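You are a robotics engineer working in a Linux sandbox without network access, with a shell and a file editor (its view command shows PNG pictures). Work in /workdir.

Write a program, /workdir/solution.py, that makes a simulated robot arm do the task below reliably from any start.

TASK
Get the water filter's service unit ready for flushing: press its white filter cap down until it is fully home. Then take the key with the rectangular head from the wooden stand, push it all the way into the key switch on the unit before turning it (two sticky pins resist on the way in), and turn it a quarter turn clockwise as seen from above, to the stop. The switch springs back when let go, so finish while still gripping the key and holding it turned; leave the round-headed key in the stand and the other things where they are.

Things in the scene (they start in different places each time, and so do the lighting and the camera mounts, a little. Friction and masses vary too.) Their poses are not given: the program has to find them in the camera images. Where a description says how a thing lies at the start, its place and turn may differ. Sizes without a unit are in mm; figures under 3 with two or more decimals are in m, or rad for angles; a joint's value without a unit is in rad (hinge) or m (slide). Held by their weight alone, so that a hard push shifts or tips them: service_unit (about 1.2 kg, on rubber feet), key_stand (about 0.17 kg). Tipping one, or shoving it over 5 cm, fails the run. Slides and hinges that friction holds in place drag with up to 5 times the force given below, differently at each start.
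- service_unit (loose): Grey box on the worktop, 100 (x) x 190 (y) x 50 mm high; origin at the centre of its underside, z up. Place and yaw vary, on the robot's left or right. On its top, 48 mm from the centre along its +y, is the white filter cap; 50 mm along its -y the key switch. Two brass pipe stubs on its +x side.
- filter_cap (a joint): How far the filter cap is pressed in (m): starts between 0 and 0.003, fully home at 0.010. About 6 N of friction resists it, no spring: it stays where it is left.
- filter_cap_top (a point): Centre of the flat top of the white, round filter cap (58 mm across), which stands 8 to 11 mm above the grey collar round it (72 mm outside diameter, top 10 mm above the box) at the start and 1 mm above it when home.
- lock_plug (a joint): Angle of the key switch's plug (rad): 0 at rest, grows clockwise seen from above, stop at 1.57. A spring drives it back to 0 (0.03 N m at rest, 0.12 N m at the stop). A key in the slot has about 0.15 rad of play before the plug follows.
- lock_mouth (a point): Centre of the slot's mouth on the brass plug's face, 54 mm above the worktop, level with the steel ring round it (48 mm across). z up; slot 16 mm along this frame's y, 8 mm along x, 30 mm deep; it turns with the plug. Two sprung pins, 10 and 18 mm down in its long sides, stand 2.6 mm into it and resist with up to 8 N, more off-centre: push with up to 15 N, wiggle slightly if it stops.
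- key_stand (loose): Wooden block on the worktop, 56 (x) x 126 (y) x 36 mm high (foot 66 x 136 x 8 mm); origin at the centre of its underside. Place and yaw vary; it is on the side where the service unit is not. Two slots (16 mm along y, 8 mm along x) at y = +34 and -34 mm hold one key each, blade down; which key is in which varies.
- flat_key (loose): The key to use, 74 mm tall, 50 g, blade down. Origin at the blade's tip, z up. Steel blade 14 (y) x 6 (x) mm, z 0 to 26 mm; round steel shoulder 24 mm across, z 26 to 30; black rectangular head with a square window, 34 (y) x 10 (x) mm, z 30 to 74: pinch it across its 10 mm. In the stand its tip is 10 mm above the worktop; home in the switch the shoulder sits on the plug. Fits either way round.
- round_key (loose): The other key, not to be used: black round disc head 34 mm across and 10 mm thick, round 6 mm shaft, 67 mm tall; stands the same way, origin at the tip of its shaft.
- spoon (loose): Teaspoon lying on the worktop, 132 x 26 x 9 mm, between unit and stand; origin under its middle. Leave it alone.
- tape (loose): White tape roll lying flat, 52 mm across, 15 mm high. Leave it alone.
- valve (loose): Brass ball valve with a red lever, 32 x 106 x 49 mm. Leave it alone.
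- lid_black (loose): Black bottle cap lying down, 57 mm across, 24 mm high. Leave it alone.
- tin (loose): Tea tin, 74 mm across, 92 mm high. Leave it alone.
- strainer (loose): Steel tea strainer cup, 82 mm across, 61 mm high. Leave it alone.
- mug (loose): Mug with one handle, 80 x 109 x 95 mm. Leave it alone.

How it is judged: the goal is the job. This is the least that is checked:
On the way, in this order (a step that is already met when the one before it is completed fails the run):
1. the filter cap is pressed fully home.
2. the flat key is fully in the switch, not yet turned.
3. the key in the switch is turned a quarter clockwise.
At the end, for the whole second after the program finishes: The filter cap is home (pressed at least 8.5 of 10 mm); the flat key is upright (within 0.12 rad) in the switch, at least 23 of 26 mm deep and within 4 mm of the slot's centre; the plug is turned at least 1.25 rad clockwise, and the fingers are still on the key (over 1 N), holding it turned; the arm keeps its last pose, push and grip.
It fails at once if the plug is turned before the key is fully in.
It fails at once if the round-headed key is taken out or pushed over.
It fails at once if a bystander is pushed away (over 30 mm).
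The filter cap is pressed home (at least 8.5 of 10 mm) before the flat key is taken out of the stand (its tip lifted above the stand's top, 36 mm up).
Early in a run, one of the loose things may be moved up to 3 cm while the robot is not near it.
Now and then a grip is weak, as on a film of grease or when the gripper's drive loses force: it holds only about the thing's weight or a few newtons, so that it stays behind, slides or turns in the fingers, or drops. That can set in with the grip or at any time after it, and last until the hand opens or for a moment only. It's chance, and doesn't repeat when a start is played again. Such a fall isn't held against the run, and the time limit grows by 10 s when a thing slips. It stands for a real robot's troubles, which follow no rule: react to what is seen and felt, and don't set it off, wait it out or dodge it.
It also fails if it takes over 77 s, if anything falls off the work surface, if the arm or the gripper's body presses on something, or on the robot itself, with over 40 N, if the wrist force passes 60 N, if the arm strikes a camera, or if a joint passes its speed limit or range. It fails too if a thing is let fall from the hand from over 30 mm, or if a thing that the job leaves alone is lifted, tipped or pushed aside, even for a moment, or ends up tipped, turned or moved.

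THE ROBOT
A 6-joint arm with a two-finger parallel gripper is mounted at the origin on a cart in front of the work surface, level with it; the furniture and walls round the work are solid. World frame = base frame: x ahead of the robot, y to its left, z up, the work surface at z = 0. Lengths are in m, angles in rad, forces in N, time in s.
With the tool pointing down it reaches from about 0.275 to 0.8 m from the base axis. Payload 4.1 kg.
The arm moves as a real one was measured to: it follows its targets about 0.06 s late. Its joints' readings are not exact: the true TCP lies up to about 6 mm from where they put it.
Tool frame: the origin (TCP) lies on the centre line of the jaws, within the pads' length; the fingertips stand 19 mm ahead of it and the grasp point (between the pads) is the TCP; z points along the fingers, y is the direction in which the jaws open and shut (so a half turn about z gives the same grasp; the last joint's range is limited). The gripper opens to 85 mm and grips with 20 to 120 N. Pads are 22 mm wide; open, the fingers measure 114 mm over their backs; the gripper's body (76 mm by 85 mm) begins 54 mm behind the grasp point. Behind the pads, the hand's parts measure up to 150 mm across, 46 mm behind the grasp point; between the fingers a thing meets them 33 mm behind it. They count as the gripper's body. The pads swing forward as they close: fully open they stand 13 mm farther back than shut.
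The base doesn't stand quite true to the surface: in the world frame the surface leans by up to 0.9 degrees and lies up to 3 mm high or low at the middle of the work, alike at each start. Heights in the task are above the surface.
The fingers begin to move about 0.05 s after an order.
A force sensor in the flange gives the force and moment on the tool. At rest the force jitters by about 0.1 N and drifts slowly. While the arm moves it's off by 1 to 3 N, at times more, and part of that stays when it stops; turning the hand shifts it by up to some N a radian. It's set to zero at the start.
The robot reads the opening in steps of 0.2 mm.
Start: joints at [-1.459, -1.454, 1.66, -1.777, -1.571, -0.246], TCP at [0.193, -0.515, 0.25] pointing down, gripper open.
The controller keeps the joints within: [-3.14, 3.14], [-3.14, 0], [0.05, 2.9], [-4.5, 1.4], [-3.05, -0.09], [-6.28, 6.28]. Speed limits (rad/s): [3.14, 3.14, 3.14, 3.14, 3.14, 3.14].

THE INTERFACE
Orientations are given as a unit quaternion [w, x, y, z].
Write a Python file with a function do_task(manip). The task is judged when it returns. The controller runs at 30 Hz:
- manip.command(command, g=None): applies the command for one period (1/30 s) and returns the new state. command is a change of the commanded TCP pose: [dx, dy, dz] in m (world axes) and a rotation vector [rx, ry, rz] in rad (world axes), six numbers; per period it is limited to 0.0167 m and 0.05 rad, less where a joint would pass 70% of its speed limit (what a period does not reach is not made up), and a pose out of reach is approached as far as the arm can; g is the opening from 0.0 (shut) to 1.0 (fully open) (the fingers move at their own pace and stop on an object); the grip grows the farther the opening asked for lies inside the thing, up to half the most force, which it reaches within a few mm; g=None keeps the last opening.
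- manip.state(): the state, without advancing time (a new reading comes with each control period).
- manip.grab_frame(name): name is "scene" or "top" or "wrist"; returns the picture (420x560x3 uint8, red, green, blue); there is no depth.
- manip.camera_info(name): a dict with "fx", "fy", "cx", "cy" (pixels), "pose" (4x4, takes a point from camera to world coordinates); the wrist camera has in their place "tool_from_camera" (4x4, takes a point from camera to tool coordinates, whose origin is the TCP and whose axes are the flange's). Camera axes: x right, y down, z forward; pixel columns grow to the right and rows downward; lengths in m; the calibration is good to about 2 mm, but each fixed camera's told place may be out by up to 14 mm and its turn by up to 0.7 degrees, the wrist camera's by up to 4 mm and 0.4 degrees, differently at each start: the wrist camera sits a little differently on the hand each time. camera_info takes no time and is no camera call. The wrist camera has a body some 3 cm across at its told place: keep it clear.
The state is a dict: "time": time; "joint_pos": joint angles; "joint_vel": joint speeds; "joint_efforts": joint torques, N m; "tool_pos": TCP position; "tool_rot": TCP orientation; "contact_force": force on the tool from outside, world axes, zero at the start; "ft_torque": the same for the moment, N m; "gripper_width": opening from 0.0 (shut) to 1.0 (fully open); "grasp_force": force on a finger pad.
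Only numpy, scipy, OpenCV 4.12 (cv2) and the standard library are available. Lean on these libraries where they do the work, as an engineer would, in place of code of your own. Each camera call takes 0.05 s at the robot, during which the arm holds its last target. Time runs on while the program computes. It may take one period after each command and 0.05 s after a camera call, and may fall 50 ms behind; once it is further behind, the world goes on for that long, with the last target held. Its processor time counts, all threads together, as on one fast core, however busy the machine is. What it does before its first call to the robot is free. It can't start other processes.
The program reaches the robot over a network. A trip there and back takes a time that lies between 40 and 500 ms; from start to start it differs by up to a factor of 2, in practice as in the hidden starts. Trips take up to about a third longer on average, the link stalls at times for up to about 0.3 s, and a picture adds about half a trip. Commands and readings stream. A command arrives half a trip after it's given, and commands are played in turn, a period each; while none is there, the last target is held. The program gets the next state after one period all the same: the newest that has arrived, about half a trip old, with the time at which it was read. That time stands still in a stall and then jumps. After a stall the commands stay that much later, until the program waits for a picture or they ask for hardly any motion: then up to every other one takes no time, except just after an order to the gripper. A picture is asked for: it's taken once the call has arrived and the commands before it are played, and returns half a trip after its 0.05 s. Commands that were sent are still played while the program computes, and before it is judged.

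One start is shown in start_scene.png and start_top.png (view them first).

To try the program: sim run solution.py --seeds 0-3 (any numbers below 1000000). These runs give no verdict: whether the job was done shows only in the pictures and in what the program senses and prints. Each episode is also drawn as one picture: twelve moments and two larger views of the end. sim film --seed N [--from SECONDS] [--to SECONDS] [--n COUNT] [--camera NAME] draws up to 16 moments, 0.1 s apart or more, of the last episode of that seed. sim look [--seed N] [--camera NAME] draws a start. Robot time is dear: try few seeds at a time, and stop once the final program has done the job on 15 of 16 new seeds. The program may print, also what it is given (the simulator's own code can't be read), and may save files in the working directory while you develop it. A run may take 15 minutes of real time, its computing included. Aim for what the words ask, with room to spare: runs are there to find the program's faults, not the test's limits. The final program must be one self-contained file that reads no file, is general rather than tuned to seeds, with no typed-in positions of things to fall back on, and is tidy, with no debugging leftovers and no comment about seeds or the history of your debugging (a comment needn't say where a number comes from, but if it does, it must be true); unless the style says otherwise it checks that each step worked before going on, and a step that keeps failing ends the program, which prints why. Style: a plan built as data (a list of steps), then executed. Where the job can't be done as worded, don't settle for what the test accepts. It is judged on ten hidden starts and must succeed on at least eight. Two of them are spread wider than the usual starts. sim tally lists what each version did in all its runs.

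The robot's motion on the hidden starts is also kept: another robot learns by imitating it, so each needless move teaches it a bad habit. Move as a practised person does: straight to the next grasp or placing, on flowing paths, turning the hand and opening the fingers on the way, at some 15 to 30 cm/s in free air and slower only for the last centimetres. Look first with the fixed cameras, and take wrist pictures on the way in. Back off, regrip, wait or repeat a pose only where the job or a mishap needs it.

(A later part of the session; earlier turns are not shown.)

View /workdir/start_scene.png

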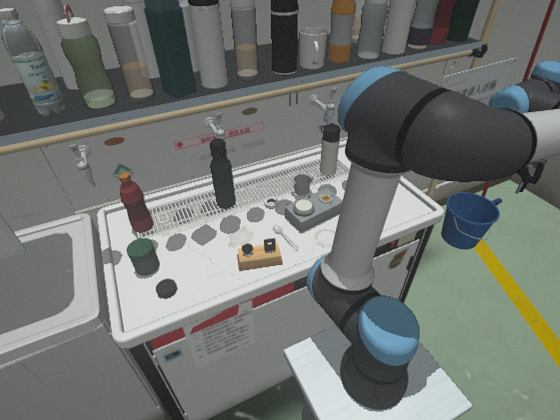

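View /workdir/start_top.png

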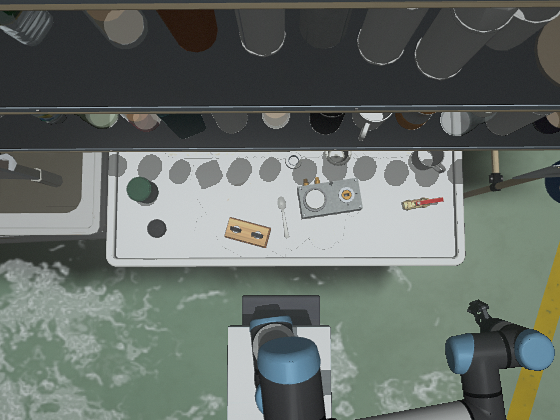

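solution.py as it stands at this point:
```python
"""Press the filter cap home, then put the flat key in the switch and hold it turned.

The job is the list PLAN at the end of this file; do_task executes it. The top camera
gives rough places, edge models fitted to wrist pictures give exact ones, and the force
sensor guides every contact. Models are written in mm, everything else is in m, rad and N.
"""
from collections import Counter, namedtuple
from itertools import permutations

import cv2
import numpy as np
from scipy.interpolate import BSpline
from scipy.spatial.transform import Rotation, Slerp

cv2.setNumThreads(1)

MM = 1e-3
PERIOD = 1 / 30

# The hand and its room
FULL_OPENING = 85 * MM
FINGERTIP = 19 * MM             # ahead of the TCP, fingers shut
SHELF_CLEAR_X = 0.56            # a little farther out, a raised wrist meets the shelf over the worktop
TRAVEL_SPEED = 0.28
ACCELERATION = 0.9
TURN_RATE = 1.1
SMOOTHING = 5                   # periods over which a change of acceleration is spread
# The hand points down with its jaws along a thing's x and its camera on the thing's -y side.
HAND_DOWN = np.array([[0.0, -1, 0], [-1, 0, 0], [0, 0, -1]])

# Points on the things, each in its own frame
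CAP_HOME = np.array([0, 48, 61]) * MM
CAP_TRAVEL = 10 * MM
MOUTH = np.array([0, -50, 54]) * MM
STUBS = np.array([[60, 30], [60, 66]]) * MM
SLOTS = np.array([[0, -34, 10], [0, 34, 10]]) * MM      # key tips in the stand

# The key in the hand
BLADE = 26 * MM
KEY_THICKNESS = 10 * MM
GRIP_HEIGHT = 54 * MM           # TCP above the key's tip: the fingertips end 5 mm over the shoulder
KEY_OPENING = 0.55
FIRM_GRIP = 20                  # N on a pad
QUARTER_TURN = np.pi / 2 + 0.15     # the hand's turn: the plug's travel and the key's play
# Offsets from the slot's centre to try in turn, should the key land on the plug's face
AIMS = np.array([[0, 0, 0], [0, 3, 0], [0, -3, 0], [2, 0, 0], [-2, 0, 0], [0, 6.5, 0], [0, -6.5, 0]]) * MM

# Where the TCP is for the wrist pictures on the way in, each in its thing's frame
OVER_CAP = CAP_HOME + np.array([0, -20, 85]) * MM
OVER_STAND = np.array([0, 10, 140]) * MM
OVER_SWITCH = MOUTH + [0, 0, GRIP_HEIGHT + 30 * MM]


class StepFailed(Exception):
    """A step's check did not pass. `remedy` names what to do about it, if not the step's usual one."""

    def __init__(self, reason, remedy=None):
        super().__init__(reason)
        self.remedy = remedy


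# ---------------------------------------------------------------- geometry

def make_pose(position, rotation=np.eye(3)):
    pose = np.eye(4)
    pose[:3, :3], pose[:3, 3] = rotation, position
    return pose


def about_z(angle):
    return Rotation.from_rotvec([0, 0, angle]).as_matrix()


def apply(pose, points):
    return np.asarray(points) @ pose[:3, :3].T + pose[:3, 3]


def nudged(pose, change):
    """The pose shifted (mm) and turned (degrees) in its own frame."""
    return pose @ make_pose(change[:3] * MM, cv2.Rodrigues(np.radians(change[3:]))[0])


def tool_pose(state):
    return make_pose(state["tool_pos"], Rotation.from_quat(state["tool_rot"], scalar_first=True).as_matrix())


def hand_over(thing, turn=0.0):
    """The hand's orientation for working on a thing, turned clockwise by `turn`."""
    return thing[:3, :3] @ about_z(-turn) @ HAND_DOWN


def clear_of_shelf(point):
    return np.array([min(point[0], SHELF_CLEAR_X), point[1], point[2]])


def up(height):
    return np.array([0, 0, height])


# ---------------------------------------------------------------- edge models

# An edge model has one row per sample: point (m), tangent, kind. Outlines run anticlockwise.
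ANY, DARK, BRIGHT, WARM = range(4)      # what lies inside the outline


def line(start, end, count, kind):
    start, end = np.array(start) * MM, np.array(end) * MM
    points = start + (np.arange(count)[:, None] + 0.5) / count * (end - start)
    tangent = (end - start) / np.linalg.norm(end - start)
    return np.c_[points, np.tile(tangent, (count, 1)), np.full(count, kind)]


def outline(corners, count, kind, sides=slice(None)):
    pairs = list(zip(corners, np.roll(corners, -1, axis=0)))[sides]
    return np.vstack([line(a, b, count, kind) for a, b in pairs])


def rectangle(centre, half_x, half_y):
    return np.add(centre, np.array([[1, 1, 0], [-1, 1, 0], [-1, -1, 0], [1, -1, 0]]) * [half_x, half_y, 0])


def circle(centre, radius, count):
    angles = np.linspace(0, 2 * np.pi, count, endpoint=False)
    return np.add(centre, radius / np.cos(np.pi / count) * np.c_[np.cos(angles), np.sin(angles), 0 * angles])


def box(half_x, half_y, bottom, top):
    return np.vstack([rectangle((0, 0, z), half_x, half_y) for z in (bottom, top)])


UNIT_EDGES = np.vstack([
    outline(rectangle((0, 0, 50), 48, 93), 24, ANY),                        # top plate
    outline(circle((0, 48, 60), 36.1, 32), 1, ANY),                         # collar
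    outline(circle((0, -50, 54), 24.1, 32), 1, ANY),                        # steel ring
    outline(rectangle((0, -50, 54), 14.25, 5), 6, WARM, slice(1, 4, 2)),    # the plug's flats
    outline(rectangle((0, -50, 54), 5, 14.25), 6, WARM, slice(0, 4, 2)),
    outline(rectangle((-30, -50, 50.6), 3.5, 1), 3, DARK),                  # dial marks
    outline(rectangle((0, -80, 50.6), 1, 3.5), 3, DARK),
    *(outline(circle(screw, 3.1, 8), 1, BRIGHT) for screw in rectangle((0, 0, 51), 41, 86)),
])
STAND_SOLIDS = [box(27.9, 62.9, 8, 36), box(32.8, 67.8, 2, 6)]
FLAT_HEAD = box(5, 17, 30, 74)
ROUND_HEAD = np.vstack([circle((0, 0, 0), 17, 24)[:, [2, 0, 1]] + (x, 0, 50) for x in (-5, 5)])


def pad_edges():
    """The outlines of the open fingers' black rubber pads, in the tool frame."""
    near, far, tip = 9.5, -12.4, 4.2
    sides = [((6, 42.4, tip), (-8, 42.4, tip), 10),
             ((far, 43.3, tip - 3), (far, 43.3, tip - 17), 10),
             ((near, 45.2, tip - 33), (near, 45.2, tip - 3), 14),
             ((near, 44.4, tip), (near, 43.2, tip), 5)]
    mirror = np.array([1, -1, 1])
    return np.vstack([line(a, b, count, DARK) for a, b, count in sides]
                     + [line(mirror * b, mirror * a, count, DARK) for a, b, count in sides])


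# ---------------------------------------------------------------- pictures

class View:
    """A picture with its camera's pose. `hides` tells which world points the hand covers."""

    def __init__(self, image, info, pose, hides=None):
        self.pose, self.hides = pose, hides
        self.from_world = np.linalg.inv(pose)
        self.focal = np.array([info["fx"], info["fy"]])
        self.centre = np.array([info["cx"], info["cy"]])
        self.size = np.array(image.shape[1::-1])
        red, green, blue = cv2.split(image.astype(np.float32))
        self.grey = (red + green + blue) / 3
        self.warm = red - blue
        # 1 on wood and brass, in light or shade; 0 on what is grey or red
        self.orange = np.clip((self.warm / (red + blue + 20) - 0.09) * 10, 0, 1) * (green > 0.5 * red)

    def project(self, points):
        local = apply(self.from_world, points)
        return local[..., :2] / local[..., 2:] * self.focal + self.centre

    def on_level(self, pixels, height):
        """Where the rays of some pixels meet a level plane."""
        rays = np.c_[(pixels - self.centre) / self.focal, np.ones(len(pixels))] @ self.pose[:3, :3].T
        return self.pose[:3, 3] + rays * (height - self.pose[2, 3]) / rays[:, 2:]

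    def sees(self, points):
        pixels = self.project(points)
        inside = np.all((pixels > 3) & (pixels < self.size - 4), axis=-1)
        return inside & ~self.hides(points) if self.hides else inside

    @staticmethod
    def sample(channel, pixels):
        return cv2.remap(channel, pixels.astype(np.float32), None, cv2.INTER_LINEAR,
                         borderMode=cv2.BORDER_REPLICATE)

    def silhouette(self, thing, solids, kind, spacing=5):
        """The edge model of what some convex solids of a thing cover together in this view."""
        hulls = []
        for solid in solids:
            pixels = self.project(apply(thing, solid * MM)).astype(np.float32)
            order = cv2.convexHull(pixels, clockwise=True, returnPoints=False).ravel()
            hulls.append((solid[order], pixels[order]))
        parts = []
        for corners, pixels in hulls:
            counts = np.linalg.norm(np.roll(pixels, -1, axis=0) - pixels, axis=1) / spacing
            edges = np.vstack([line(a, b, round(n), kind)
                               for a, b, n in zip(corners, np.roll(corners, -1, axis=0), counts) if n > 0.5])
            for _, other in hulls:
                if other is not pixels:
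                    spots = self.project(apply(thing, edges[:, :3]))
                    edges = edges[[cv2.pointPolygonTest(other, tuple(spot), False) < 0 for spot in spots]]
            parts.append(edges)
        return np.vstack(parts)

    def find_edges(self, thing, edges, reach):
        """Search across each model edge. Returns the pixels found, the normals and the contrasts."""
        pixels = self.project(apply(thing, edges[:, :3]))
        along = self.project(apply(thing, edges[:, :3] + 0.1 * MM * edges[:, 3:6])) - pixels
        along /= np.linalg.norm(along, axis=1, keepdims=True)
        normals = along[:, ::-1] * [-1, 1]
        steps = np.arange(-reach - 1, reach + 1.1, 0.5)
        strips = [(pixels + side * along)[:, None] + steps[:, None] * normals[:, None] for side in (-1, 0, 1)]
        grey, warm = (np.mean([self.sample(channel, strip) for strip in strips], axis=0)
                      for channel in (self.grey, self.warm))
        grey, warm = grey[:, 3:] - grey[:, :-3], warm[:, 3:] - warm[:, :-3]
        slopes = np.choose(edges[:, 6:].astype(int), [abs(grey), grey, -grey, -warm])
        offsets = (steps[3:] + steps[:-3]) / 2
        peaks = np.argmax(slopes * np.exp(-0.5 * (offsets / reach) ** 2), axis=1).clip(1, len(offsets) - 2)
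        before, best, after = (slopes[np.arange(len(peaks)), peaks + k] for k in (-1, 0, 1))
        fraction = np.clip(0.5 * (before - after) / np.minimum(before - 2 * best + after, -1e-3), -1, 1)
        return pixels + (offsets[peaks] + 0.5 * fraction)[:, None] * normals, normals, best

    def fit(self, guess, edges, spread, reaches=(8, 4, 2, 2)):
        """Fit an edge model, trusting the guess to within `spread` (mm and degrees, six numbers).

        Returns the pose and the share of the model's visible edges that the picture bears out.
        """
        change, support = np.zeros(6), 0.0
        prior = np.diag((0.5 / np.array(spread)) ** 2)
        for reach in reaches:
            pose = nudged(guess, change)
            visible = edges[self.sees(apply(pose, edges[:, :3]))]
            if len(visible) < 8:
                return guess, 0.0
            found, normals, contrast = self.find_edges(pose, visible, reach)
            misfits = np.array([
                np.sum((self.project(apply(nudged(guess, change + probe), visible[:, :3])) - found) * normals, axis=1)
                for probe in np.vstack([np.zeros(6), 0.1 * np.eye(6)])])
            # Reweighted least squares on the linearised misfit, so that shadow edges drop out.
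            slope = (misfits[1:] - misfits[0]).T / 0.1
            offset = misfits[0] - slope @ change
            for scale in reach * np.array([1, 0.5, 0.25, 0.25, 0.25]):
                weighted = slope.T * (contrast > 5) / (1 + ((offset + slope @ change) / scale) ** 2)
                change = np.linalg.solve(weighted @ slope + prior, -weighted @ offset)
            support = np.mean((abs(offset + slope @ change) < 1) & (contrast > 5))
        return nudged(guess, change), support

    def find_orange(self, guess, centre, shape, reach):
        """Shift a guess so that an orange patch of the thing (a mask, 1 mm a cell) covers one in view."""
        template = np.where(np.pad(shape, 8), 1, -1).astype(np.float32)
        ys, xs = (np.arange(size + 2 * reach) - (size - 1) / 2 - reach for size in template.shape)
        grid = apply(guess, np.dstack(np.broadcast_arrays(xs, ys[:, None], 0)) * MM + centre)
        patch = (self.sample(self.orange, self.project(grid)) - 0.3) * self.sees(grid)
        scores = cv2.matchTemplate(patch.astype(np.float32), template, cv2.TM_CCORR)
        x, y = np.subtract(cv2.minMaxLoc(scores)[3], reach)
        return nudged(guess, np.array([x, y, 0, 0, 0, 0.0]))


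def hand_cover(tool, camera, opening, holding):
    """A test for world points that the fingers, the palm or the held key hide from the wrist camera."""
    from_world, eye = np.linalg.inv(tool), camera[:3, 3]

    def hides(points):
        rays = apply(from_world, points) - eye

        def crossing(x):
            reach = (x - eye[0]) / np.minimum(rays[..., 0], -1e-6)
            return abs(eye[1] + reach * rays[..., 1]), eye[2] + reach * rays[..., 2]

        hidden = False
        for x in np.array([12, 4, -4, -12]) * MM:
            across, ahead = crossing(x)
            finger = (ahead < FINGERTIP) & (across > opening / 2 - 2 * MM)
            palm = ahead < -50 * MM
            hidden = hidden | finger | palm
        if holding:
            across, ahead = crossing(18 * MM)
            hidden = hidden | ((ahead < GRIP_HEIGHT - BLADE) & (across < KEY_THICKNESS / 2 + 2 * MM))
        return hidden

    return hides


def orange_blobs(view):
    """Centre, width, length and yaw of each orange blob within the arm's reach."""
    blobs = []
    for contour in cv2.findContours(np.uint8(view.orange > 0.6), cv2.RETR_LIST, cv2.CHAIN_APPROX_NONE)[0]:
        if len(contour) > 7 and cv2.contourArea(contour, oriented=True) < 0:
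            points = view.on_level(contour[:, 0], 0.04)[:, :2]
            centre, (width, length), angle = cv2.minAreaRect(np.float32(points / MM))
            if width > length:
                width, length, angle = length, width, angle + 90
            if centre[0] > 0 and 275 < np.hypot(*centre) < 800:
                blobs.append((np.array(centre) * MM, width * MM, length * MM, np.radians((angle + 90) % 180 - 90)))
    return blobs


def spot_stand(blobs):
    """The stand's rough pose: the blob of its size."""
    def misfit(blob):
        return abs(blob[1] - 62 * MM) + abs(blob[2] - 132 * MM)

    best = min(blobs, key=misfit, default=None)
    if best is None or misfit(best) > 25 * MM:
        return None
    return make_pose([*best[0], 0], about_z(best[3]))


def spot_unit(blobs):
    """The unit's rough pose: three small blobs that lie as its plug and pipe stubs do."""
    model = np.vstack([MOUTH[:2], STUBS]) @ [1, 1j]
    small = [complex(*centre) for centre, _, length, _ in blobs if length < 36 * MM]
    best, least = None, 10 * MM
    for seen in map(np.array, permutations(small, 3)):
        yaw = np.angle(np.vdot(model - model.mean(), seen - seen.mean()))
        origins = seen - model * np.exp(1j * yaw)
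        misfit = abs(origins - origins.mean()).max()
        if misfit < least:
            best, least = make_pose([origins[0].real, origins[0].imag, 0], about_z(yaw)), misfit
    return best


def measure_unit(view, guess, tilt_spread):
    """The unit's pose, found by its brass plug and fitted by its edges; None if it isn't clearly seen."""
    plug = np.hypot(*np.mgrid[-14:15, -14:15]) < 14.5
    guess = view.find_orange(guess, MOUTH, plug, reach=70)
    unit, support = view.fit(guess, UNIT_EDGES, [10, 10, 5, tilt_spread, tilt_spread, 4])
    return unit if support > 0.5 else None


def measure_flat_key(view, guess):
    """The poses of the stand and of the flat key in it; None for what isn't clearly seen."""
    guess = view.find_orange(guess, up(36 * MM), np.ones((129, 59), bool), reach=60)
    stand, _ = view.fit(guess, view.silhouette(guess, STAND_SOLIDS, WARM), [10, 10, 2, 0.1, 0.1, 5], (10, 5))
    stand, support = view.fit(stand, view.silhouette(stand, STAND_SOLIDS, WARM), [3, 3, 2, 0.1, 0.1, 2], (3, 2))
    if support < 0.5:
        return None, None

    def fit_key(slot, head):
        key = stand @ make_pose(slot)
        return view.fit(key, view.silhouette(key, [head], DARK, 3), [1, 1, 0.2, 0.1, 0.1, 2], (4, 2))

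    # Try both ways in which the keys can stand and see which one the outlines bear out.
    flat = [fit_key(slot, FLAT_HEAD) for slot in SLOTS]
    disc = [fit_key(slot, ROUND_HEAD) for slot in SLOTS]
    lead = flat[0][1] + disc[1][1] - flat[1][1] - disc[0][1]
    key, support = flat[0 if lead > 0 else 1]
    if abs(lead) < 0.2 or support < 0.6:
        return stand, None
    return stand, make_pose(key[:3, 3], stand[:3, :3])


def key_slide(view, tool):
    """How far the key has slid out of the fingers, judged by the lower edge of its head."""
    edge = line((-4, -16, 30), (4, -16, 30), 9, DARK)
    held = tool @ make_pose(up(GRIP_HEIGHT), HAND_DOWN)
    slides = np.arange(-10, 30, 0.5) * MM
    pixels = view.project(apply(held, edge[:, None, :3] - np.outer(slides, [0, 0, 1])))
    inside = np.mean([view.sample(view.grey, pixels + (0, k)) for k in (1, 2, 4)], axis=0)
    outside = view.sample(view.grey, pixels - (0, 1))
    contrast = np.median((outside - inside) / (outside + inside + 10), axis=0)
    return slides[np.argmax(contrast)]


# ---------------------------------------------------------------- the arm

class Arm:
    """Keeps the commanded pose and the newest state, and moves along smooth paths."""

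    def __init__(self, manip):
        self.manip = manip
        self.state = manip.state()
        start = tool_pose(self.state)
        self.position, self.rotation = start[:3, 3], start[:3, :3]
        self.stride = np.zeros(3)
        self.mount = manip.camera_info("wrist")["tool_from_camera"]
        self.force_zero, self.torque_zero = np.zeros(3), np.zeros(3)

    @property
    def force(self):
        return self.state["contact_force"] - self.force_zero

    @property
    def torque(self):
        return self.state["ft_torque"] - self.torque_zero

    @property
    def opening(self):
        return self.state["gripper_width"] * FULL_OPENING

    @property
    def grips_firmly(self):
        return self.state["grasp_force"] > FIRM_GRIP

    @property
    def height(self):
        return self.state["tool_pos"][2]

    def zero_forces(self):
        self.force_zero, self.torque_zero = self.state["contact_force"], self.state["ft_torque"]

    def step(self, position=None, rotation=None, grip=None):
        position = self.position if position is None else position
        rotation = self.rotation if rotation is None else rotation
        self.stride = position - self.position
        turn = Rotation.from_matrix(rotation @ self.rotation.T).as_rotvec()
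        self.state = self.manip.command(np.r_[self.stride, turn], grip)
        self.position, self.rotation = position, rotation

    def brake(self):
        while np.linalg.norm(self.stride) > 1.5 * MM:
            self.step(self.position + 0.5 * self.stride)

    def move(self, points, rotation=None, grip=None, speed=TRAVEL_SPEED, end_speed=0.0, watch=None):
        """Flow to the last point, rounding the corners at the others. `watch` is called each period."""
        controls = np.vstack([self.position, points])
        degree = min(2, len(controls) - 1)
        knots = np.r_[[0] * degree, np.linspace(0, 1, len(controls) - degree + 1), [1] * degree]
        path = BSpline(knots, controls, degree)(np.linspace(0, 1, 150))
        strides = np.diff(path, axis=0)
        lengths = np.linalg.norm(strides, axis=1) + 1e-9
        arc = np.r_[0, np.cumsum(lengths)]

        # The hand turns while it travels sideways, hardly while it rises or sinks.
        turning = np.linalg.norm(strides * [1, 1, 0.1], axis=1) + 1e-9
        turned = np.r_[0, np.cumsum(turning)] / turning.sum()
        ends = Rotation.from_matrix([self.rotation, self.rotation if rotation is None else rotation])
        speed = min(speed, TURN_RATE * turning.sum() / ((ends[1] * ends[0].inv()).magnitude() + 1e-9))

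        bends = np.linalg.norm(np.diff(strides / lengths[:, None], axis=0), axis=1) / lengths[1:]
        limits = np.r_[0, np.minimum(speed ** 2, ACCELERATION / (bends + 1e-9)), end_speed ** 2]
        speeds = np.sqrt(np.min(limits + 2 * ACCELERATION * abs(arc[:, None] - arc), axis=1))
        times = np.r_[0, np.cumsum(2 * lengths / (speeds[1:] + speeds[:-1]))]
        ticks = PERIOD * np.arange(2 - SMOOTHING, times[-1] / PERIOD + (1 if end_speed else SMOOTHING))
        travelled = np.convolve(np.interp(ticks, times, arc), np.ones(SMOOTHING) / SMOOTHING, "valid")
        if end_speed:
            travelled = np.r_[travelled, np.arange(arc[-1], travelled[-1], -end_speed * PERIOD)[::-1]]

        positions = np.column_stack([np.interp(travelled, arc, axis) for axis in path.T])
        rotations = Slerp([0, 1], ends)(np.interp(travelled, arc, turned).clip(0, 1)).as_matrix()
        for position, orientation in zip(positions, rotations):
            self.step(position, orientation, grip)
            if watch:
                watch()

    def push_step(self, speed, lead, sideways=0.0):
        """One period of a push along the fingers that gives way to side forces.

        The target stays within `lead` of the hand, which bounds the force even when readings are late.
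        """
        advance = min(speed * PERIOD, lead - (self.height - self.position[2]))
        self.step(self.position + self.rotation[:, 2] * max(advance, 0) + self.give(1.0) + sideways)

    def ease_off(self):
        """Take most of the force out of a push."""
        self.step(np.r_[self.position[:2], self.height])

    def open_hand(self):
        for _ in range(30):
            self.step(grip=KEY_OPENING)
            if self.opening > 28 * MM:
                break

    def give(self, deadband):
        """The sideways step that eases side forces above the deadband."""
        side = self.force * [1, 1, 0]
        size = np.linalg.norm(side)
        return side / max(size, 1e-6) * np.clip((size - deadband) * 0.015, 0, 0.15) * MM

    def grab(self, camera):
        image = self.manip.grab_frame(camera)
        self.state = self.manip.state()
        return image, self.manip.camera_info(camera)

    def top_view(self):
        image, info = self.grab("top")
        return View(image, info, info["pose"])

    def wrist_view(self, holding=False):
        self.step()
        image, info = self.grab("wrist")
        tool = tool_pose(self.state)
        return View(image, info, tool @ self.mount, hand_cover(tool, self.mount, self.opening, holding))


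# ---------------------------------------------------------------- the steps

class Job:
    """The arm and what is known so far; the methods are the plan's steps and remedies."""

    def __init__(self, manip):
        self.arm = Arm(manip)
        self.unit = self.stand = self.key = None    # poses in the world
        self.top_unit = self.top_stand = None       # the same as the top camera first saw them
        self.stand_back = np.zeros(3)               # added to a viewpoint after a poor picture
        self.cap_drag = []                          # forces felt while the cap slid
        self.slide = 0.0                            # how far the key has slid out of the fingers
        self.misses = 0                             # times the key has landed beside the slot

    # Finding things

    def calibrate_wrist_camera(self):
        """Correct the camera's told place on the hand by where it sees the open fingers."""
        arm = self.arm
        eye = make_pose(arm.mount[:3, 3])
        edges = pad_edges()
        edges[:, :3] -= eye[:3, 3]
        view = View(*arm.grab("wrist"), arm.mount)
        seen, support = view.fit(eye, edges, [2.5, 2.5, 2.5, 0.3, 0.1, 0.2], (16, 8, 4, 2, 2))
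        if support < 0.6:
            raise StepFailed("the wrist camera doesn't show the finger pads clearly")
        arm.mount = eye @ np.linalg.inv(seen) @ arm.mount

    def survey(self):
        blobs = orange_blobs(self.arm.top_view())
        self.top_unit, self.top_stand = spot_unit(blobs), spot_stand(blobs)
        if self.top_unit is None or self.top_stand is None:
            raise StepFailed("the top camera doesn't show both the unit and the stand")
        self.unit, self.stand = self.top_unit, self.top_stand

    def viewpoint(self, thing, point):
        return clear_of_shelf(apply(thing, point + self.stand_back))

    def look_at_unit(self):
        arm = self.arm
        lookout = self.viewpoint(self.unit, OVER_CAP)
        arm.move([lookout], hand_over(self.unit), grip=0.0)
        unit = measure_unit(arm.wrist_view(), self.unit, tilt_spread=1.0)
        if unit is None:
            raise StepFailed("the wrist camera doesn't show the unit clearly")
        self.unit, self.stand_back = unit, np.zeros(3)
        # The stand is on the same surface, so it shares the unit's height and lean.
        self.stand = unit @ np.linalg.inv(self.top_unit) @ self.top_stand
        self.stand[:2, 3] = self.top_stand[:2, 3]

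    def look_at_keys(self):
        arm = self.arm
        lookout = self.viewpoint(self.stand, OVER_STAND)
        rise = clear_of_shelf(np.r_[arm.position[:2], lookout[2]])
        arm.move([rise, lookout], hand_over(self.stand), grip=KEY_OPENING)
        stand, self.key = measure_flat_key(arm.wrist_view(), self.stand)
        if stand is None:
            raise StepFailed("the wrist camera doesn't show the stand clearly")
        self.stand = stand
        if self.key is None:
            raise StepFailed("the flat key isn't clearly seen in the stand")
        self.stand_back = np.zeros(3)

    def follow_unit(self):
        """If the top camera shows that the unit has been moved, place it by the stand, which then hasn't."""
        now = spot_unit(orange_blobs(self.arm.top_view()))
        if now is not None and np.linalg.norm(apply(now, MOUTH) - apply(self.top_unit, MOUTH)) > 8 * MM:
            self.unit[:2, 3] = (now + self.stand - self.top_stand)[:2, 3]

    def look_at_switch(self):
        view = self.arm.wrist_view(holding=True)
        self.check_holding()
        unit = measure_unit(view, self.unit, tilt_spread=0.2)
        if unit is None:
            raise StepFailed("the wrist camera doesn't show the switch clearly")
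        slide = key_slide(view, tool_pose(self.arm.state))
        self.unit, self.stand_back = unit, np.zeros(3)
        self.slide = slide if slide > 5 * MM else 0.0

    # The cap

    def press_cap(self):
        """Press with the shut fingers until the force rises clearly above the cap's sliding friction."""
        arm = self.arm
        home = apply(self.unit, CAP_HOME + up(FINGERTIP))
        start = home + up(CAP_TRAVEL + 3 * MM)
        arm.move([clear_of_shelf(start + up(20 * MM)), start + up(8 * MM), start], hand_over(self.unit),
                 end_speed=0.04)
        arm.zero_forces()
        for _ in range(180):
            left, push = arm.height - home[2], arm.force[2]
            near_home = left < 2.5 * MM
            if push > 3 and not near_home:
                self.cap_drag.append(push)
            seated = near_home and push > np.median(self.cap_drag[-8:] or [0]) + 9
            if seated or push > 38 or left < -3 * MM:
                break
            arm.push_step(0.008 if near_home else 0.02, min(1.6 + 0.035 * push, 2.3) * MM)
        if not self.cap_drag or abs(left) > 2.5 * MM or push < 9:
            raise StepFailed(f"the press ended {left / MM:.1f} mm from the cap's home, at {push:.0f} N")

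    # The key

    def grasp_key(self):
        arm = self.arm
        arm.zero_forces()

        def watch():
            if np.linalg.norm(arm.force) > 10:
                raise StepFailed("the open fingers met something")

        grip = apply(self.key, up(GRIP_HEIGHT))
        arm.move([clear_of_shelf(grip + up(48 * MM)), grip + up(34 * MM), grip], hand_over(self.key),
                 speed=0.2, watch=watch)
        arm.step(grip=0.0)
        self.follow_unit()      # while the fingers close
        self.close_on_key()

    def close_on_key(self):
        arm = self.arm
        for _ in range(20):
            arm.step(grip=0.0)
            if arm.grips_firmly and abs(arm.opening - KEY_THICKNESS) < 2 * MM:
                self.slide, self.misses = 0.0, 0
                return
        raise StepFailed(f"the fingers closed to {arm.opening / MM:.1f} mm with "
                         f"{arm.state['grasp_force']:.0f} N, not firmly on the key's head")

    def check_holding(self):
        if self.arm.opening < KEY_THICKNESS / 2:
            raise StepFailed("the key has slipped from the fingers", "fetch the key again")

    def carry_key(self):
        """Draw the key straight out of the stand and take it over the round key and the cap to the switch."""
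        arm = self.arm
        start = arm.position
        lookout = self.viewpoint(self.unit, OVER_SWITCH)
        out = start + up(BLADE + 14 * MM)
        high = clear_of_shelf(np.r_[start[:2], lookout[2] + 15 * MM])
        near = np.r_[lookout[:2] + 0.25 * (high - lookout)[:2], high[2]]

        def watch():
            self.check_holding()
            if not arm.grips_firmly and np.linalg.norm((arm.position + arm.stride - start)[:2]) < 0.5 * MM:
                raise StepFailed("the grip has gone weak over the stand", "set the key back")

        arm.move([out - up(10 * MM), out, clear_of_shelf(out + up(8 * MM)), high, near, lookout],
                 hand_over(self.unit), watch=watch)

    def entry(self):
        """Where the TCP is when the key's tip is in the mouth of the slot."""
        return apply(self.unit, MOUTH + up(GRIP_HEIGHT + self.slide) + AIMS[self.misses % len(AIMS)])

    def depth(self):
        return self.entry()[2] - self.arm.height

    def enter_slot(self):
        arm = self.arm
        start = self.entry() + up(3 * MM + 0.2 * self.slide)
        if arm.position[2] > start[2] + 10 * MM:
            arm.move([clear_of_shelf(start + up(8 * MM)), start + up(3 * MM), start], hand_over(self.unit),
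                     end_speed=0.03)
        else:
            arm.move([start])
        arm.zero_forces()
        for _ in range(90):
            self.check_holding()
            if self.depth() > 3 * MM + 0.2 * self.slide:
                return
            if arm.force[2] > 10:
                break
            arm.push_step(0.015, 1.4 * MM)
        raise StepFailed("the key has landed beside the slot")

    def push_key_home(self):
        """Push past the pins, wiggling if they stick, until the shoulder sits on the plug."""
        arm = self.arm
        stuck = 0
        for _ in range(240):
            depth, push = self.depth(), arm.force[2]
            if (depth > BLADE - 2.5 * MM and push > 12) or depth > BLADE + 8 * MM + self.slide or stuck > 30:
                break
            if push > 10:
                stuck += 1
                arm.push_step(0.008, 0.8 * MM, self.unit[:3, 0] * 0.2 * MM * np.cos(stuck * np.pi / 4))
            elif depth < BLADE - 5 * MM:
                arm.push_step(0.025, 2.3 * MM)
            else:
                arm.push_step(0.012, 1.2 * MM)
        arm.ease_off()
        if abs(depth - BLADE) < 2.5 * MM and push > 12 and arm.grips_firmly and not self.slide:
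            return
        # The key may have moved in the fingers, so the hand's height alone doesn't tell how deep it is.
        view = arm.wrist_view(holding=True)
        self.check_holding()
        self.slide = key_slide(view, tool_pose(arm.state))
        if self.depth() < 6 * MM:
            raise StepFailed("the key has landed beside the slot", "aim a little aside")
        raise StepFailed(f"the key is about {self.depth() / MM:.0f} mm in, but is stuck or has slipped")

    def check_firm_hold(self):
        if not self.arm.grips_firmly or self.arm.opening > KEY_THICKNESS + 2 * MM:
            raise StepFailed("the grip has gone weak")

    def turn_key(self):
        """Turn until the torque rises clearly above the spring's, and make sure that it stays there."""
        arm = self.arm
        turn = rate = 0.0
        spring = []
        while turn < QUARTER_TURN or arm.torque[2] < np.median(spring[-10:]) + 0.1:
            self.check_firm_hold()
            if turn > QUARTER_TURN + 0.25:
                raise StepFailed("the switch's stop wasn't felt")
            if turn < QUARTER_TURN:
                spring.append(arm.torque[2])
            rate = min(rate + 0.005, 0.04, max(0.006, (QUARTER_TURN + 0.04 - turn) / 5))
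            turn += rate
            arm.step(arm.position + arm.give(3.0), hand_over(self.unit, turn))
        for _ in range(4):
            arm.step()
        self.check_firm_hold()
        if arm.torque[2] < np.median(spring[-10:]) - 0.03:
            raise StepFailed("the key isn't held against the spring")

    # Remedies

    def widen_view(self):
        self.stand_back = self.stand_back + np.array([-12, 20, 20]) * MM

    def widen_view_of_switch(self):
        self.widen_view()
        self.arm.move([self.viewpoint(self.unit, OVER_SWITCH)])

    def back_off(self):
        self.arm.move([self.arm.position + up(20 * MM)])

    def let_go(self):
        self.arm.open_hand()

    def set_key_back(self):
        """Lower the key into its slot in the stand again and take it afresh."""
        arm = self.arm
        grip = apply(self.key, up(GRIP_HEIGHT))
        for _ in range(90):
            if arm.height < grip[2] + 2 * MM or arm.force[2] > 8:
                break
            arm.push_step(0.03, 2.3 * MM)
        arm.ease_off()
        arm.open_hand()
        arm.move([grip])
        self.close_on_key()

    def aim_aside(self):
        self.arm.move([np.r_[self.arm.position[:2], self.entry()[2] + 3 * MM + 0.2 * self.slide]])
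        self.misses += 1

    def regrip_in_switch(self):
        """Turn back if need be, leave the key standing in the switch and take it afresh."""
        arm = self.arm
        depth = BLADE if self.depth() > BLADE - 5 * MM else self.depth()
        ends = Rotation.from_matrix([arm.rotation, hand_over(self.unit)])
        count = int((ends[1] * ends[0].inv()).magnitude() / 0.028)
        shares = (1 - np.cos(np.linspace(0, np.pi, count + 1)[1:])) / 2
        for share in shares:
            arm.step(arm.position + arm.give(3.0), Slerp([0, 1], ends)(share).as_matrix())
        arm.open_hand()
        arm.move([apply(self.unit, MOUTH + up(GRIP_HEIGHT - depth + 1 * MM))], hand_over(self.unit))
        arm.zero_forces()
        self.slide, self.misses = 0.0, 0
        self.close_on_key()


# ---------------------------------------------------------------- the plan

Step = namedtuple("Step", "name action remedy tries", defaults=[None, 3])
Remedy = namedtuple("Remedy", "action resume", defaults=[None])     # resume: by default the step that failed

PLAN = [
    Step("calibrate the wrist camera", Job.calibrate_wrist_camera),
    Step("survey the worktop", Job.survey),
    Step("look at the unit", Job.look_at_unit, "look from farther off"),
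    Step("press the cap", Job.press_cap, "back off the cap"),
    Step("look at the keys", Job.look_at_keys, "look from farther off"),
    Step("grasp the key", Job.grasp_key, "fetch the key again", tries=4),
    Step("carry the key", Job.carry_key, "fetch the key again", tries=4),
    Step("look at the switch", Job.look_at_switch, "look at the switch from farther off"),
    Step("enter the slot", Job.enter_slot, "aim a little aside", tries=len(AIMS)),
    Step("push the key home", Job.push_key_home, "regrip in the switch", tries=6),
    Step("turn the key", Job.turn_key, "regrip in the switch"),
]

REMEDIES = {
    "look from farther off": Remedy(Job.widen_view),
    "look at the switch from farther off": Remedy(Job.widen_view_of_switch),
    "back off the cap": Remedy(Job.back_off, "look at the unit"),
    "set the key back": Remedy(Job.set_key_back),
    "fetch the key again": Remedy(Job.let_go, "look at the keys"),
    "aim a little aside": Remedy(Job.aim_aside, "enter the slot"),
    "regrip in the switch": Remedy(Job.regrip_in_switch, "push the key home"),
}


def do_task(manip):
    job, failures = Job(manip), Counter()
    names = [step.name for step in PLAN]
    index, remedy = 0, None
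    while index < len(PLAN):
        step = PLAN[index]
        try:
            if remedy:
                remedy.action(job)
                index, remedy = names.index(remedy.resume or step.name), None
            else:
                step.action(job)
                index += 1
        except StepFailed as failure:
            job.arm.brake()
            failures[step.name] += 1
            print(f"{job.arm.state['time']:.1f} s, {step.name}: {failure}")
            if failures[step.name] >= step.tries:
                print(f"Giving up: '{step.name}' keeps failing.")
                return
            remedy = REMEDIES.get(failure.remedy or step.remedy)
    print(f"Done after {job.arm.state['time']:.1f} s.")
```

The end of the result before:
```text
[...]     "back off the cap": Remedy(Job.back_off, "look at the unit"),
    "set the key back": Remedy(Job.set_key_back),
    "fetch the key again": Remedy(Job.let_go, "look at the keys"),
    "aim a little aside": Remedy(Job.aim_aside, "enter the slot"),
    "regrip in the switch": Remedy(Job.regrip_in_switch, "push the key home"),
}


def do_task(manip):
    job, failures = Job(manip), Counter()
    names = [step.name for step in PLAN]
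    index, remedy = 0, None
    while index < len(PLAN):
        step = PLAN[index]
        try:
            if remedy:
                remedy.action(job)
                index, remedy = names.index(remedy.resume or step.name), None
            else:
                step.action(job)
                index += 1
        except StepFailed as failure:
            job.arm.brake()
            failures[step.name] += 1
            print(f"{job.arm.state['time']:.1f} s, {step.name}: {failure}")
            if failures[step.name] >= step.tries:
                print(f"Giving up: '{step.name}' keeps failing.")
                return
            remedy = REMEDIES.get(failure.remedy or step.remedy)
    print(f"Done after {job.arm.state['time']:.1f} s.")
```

```bash
cd /workdir; python3 - <<'E'
s=open("solution.py").read()
def rep(a,b):
    global s
    assert s.count(a)==1,a
    s=s.replace(a,b)
rep('''                arm.push_step(0.008, 0.8 * MM, self.unit[:3, 0] * 0.2 * MM * np.cos(stuck * np.pi / 4))
''','''                wiggle = self.unit[:3, 0] * 0.2 * MM * np.cos(stuck * np.pi / 4)
                arm.push_step(0.003 if push < 13 else 0.0, 2 * MM, wiggle)
''')
rep("0.035 * push, 2.3)","0.035 * push, 2.6)")
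open("solution.py","w").write(s)
E
sim run solution.py --seeds 1000-1015 | tee final.txt | grep -v -E "drawn|printed" | tr '\n' ' ' | sed 's/seed /\nseed /g; s/  */ /g; s/peaks ([^)]*)//g'; echo; python3 - <<'E'
import cv2,glob,numpy as np
T=[]
for s in range(1000,1016):
    im=cv2.imread(glob.glob(f"/workdir/pics/film_*_{s}.png")[0]);w=cv2.resize(im[675:,:600],(480,360),interpolation=cv2.INTER_AREA);t=cv2.resize(im[830:990,700:1100],(480,192))
    T.append(np.vstack([w,t]))
for k in(0,1):cv2.imwrite(f"/workdir/pics/e{k}.png",np.vstack([np.hstack(T[8*k+i:8*k+i+4]) for i in(0,4)]))
E
```

View /workdir/pics/e0.png

View /workdir/pics/e1.png

```text

seed 1000: ran (18.94 s) : {'wrist_N': 24.96, 'joint_speed': 0.38} Done after 17.6 s. 
seed 1001: ran (17.05 s) : {'wrist_N': 31.38, 'joint_speed': 0.38} Done after 15.7 s. 
seed 1002: ran (18.22 s) : {'wrist_N': 29.07, 'joint_speed': 0.38} Done after 16.9 s. 
seed 1003: ran (18.07 s) : {'wrist_N': 33.34, 'joint_speed': 0.38} Done after 16.7 s. 
seed 1004: ran (24.42 s) : {'wrist_N': 26.4, 'joint_speed': 0.38} 8.0 s, carry the key: the grip has gone weak over the stand 10.9 s, carry the key: the grip has gone weak over the stand 19.7 s, push the key home: the key is about 25 mm in, but is stuck or has slipped Done after 23.1 s. 
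seed 1005: ran (16.82 s) : {'wrist_N': 29.63, 'joint_speed': 0.38} Done after 15.5 s. 
seed 1006: ran (20.83 s) : {'wrist_N': 23.07, 'joint_speed': 0.38} 9.8 s, carry the key: the grip has gone weak over the stand Done after 19.5 s. 
seed 1007: ran (18.19 s) : {'wrist_N': 28.05, 'joint_speed': 0.38} Done after 16.8 s. 
seed 1008: ran (19.24 s) : {'wrist_N': 26.53, 'joint_speed': 0.38} Done after 17.9 s. 
seed 1009: ran (19.83 s) : {'wrist_N': 34.98, 'joint_speed': 0.38} 8.2 s, carry the key: the grip has gone weak over the stand Done after 18.5 s. 
seed 1010: ran (17.54 s) : {'wrist_N': 26.86, 'joint_speed': 0.38} Done after 16.2 s. 
seed 1011: ran (17.74 s) : {'wrist_N': 28.28, 'joint_speed': 0.38} Done after 16.4 s. 
seed 1012: ran (17.65 s) : {'wrist_N': 33.02, 'joint_speed': 0.38} Done after 16.3 s. 
seed 1013: ran (16.54 s) : {'wrist_N': 27.47, 'joint_speed': 0.38} Done after 15.2 s. 
seed 1014: ran (18.73 s) : {'wrist_N': 29.88, 'joint_speed': 0.38} Done after 17.4 s. 
seed 1015: ran (17.17 s) : {'wrist_N': 26.6, 'joint_speed': 0.38} Done after 15.8 s. 16 run
```

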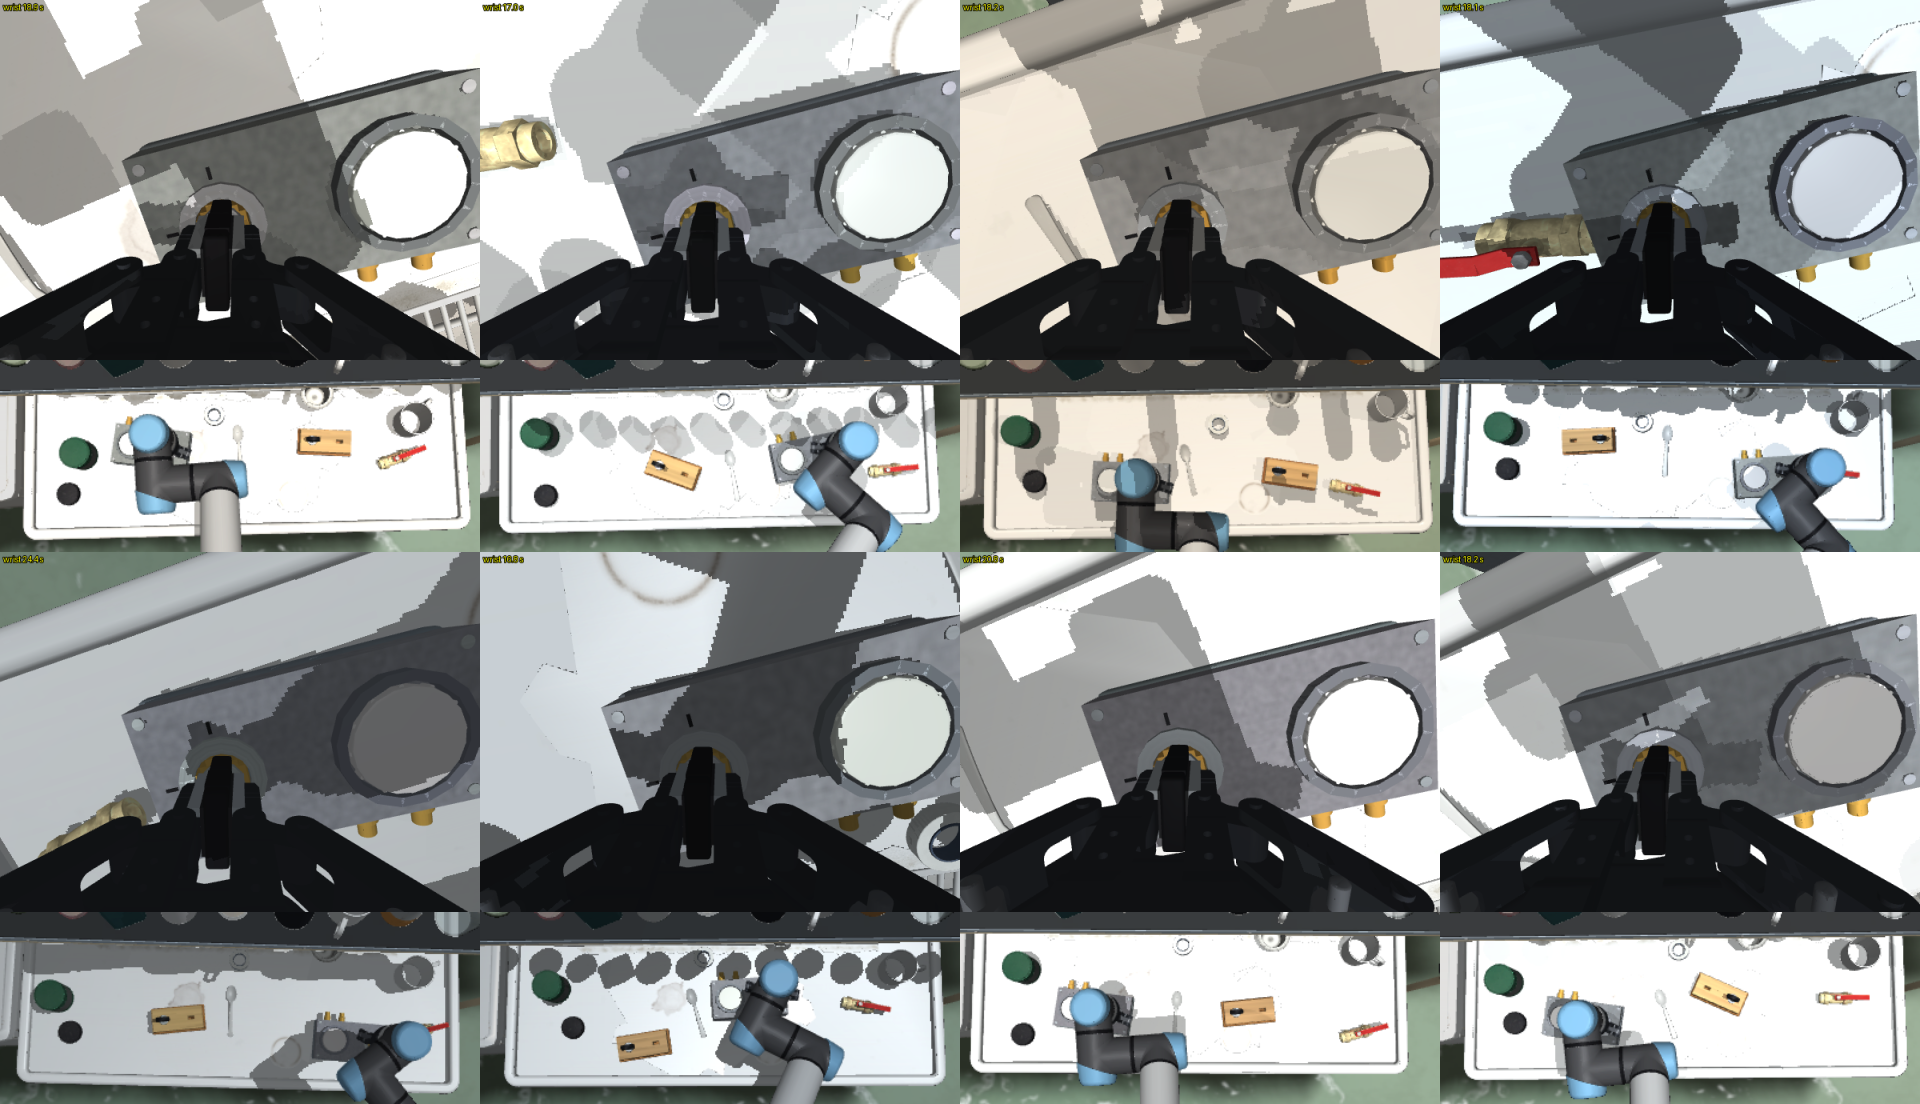

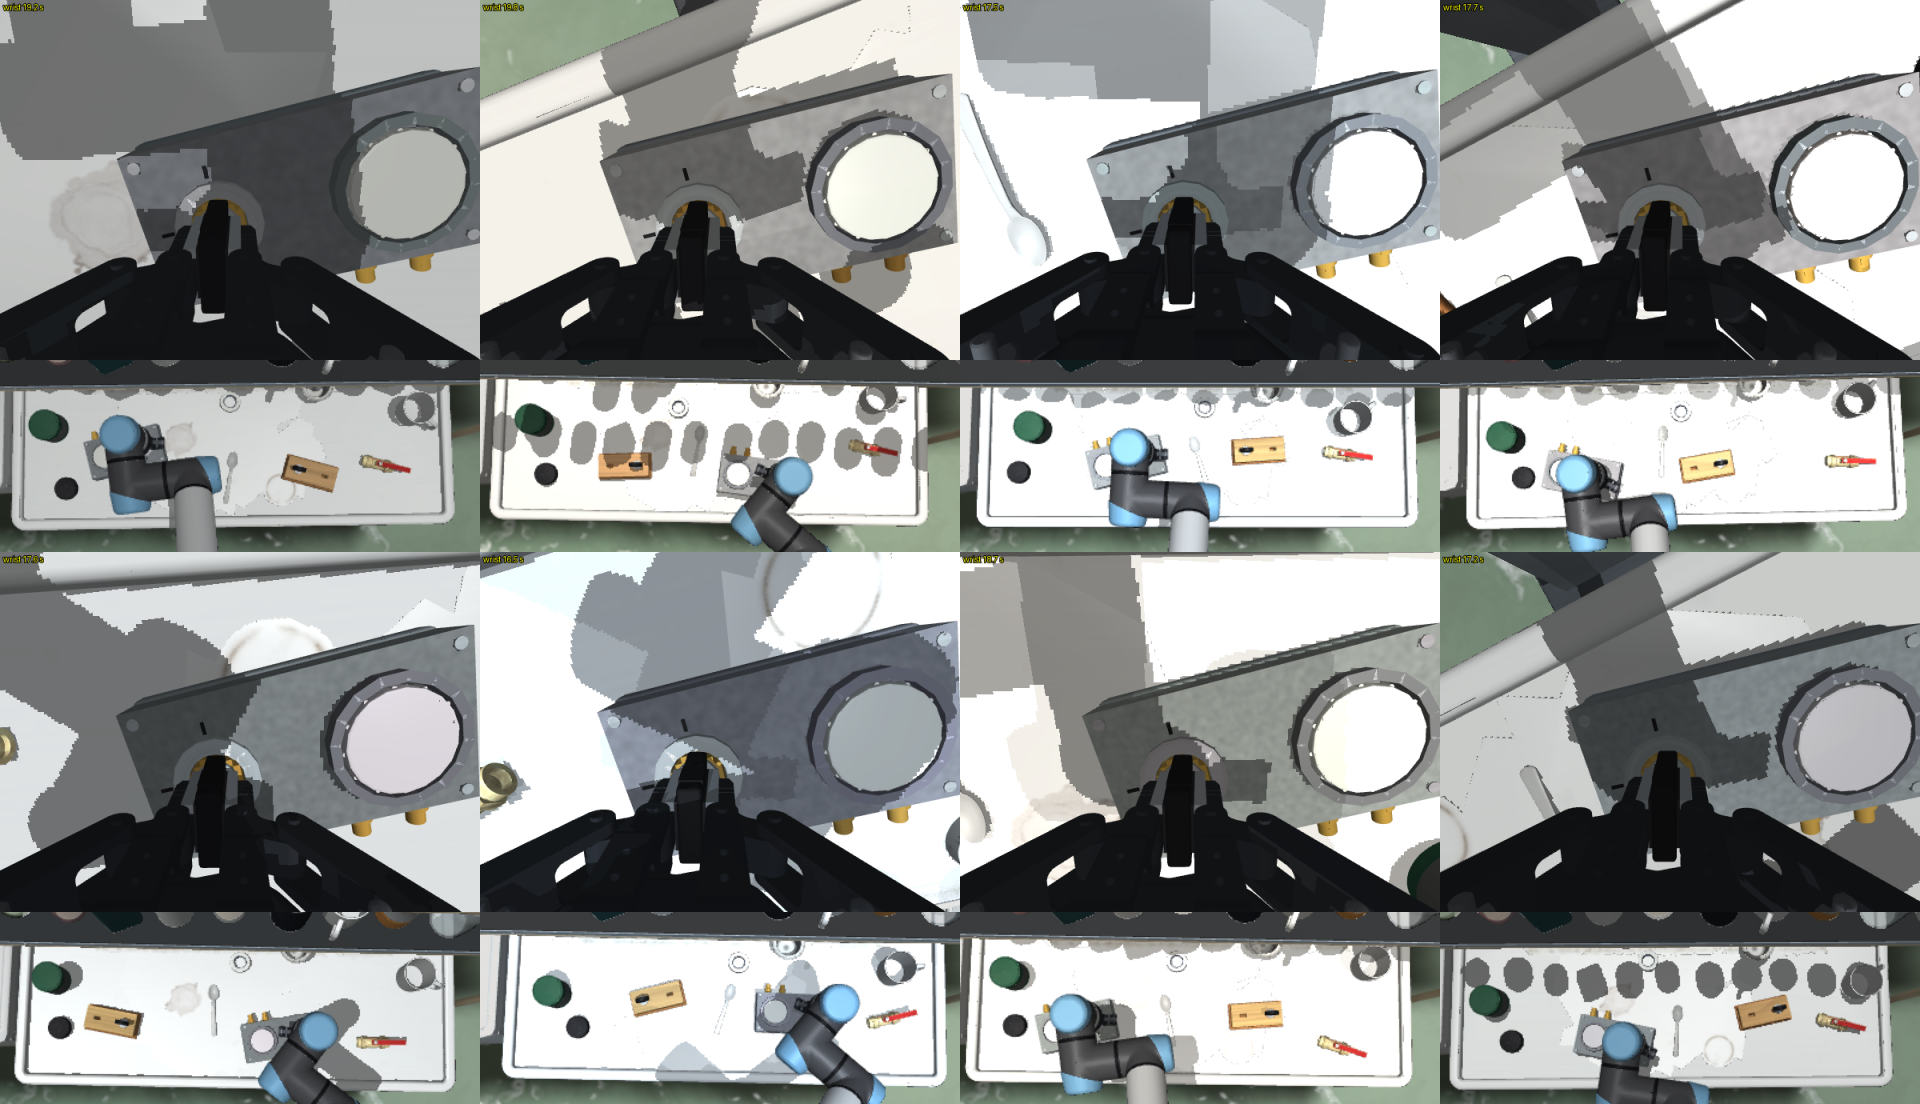

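```bash
cd /workdir; sim tally solution.py | tail -8; grep -n -i -E "DBG|seed|pickle|open\(" solution.py; mkdir -p scratch; mv probe*.py v*.py t?.py ba*.py off*.py pl.py dbg.* inj.* wrap.txt final.txt d looks scratch/; ls
```

```text
version 31, dbg.py: 1 runs, on seeds 219; peak wrist force 28 N, highest fall 0 mm, largest shift of a thing to be left alone 0 mm
version 32, dbg.py: 1 runs, on seeds 240; peak wrist force 31 N, highest fall 0 mm, largest shift of a thing to be left alone 0 mm
version 33, dbg.py: 1 runs, on seeds 222; peak wrist force 26 N, highest fall 0 mm, largest shift of a thing to be left alone 0 mm
version 34, dbg.py: 1 runs, on seeds 214; peak wrist force 34 N, highest fall 0 mm, largest shift of a thing to be left alone 0 mm
version 35, dbg.py: 1 runs, on seeds 212; peak wrist force 32 N, highest fall 70 mm, largest shift of a thing to be left alone 74 mm
version 36, dbg.py: 1 runs, on seeds 244; peak wrist force 28 N, highest fall 5 mm, largest shift of a thing to be left alone 0 mm
version 37, dbg.py: 1 runs, on seeds 229; peak wrist force 29 N, highest fall 10 mm, largest shift of a thing to be left alone 0 mm
version 38, solution.py as it stands: 16 runs, on seeds 1000-1015; peak wrist force 35 N, highest fall 0 mm, largest shift of a thing to be left alone 2 mm
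pics
scratch
solution.py
start_scene.png
start_top.png
```

```bash
cd /workdir; sim tally | cut -c1-210 | grep -v "alone 0 mm$"; sim film --seed 1004 --from 7 --to 15 --n 12 --camera wrist
```

```text
versions 1-26: 41 runs
version 35, dbg.py: 1 runs, on seeds 212; peak wrist force 32 N, highest fall 70 mm, largest shift of a thing to be left alone 74 mm
version 38, solution.py as it stands: 16 runs, on seeds 1000-1015; peak wrist force 35 N, highest fall 0 mm, largest shift of a thing to be left alone 2 mm
picture: /workdir/pics/part_1_1004.png
```

View /workdir/pics/part_1_1004.png

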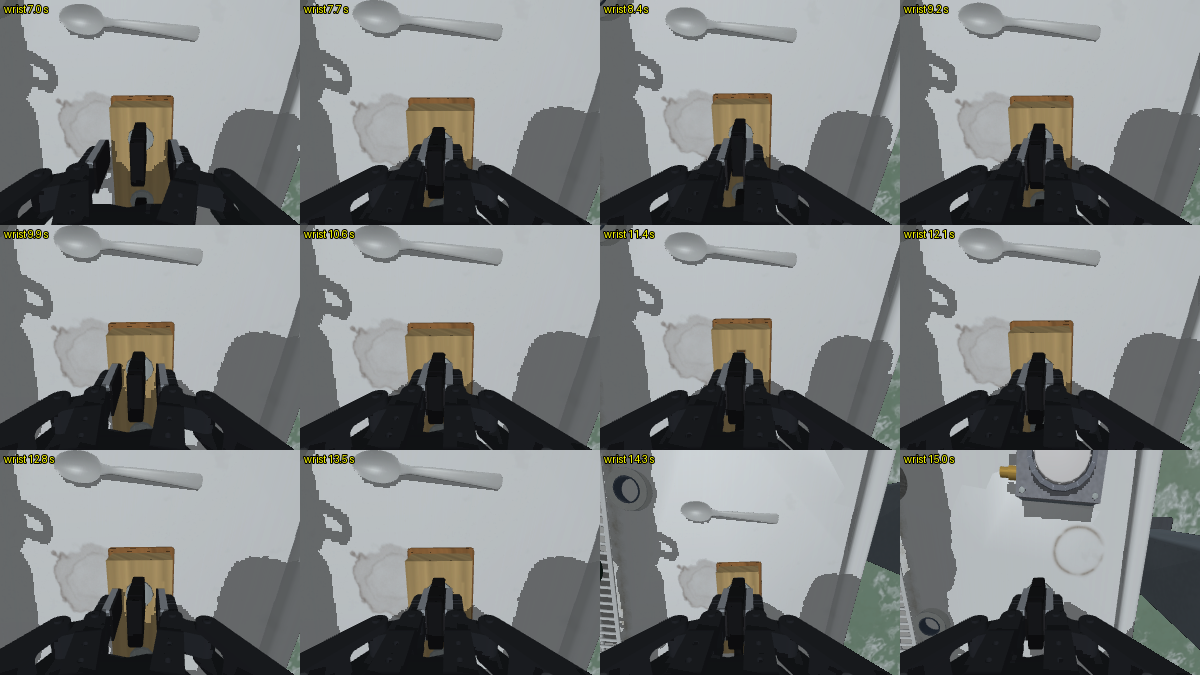

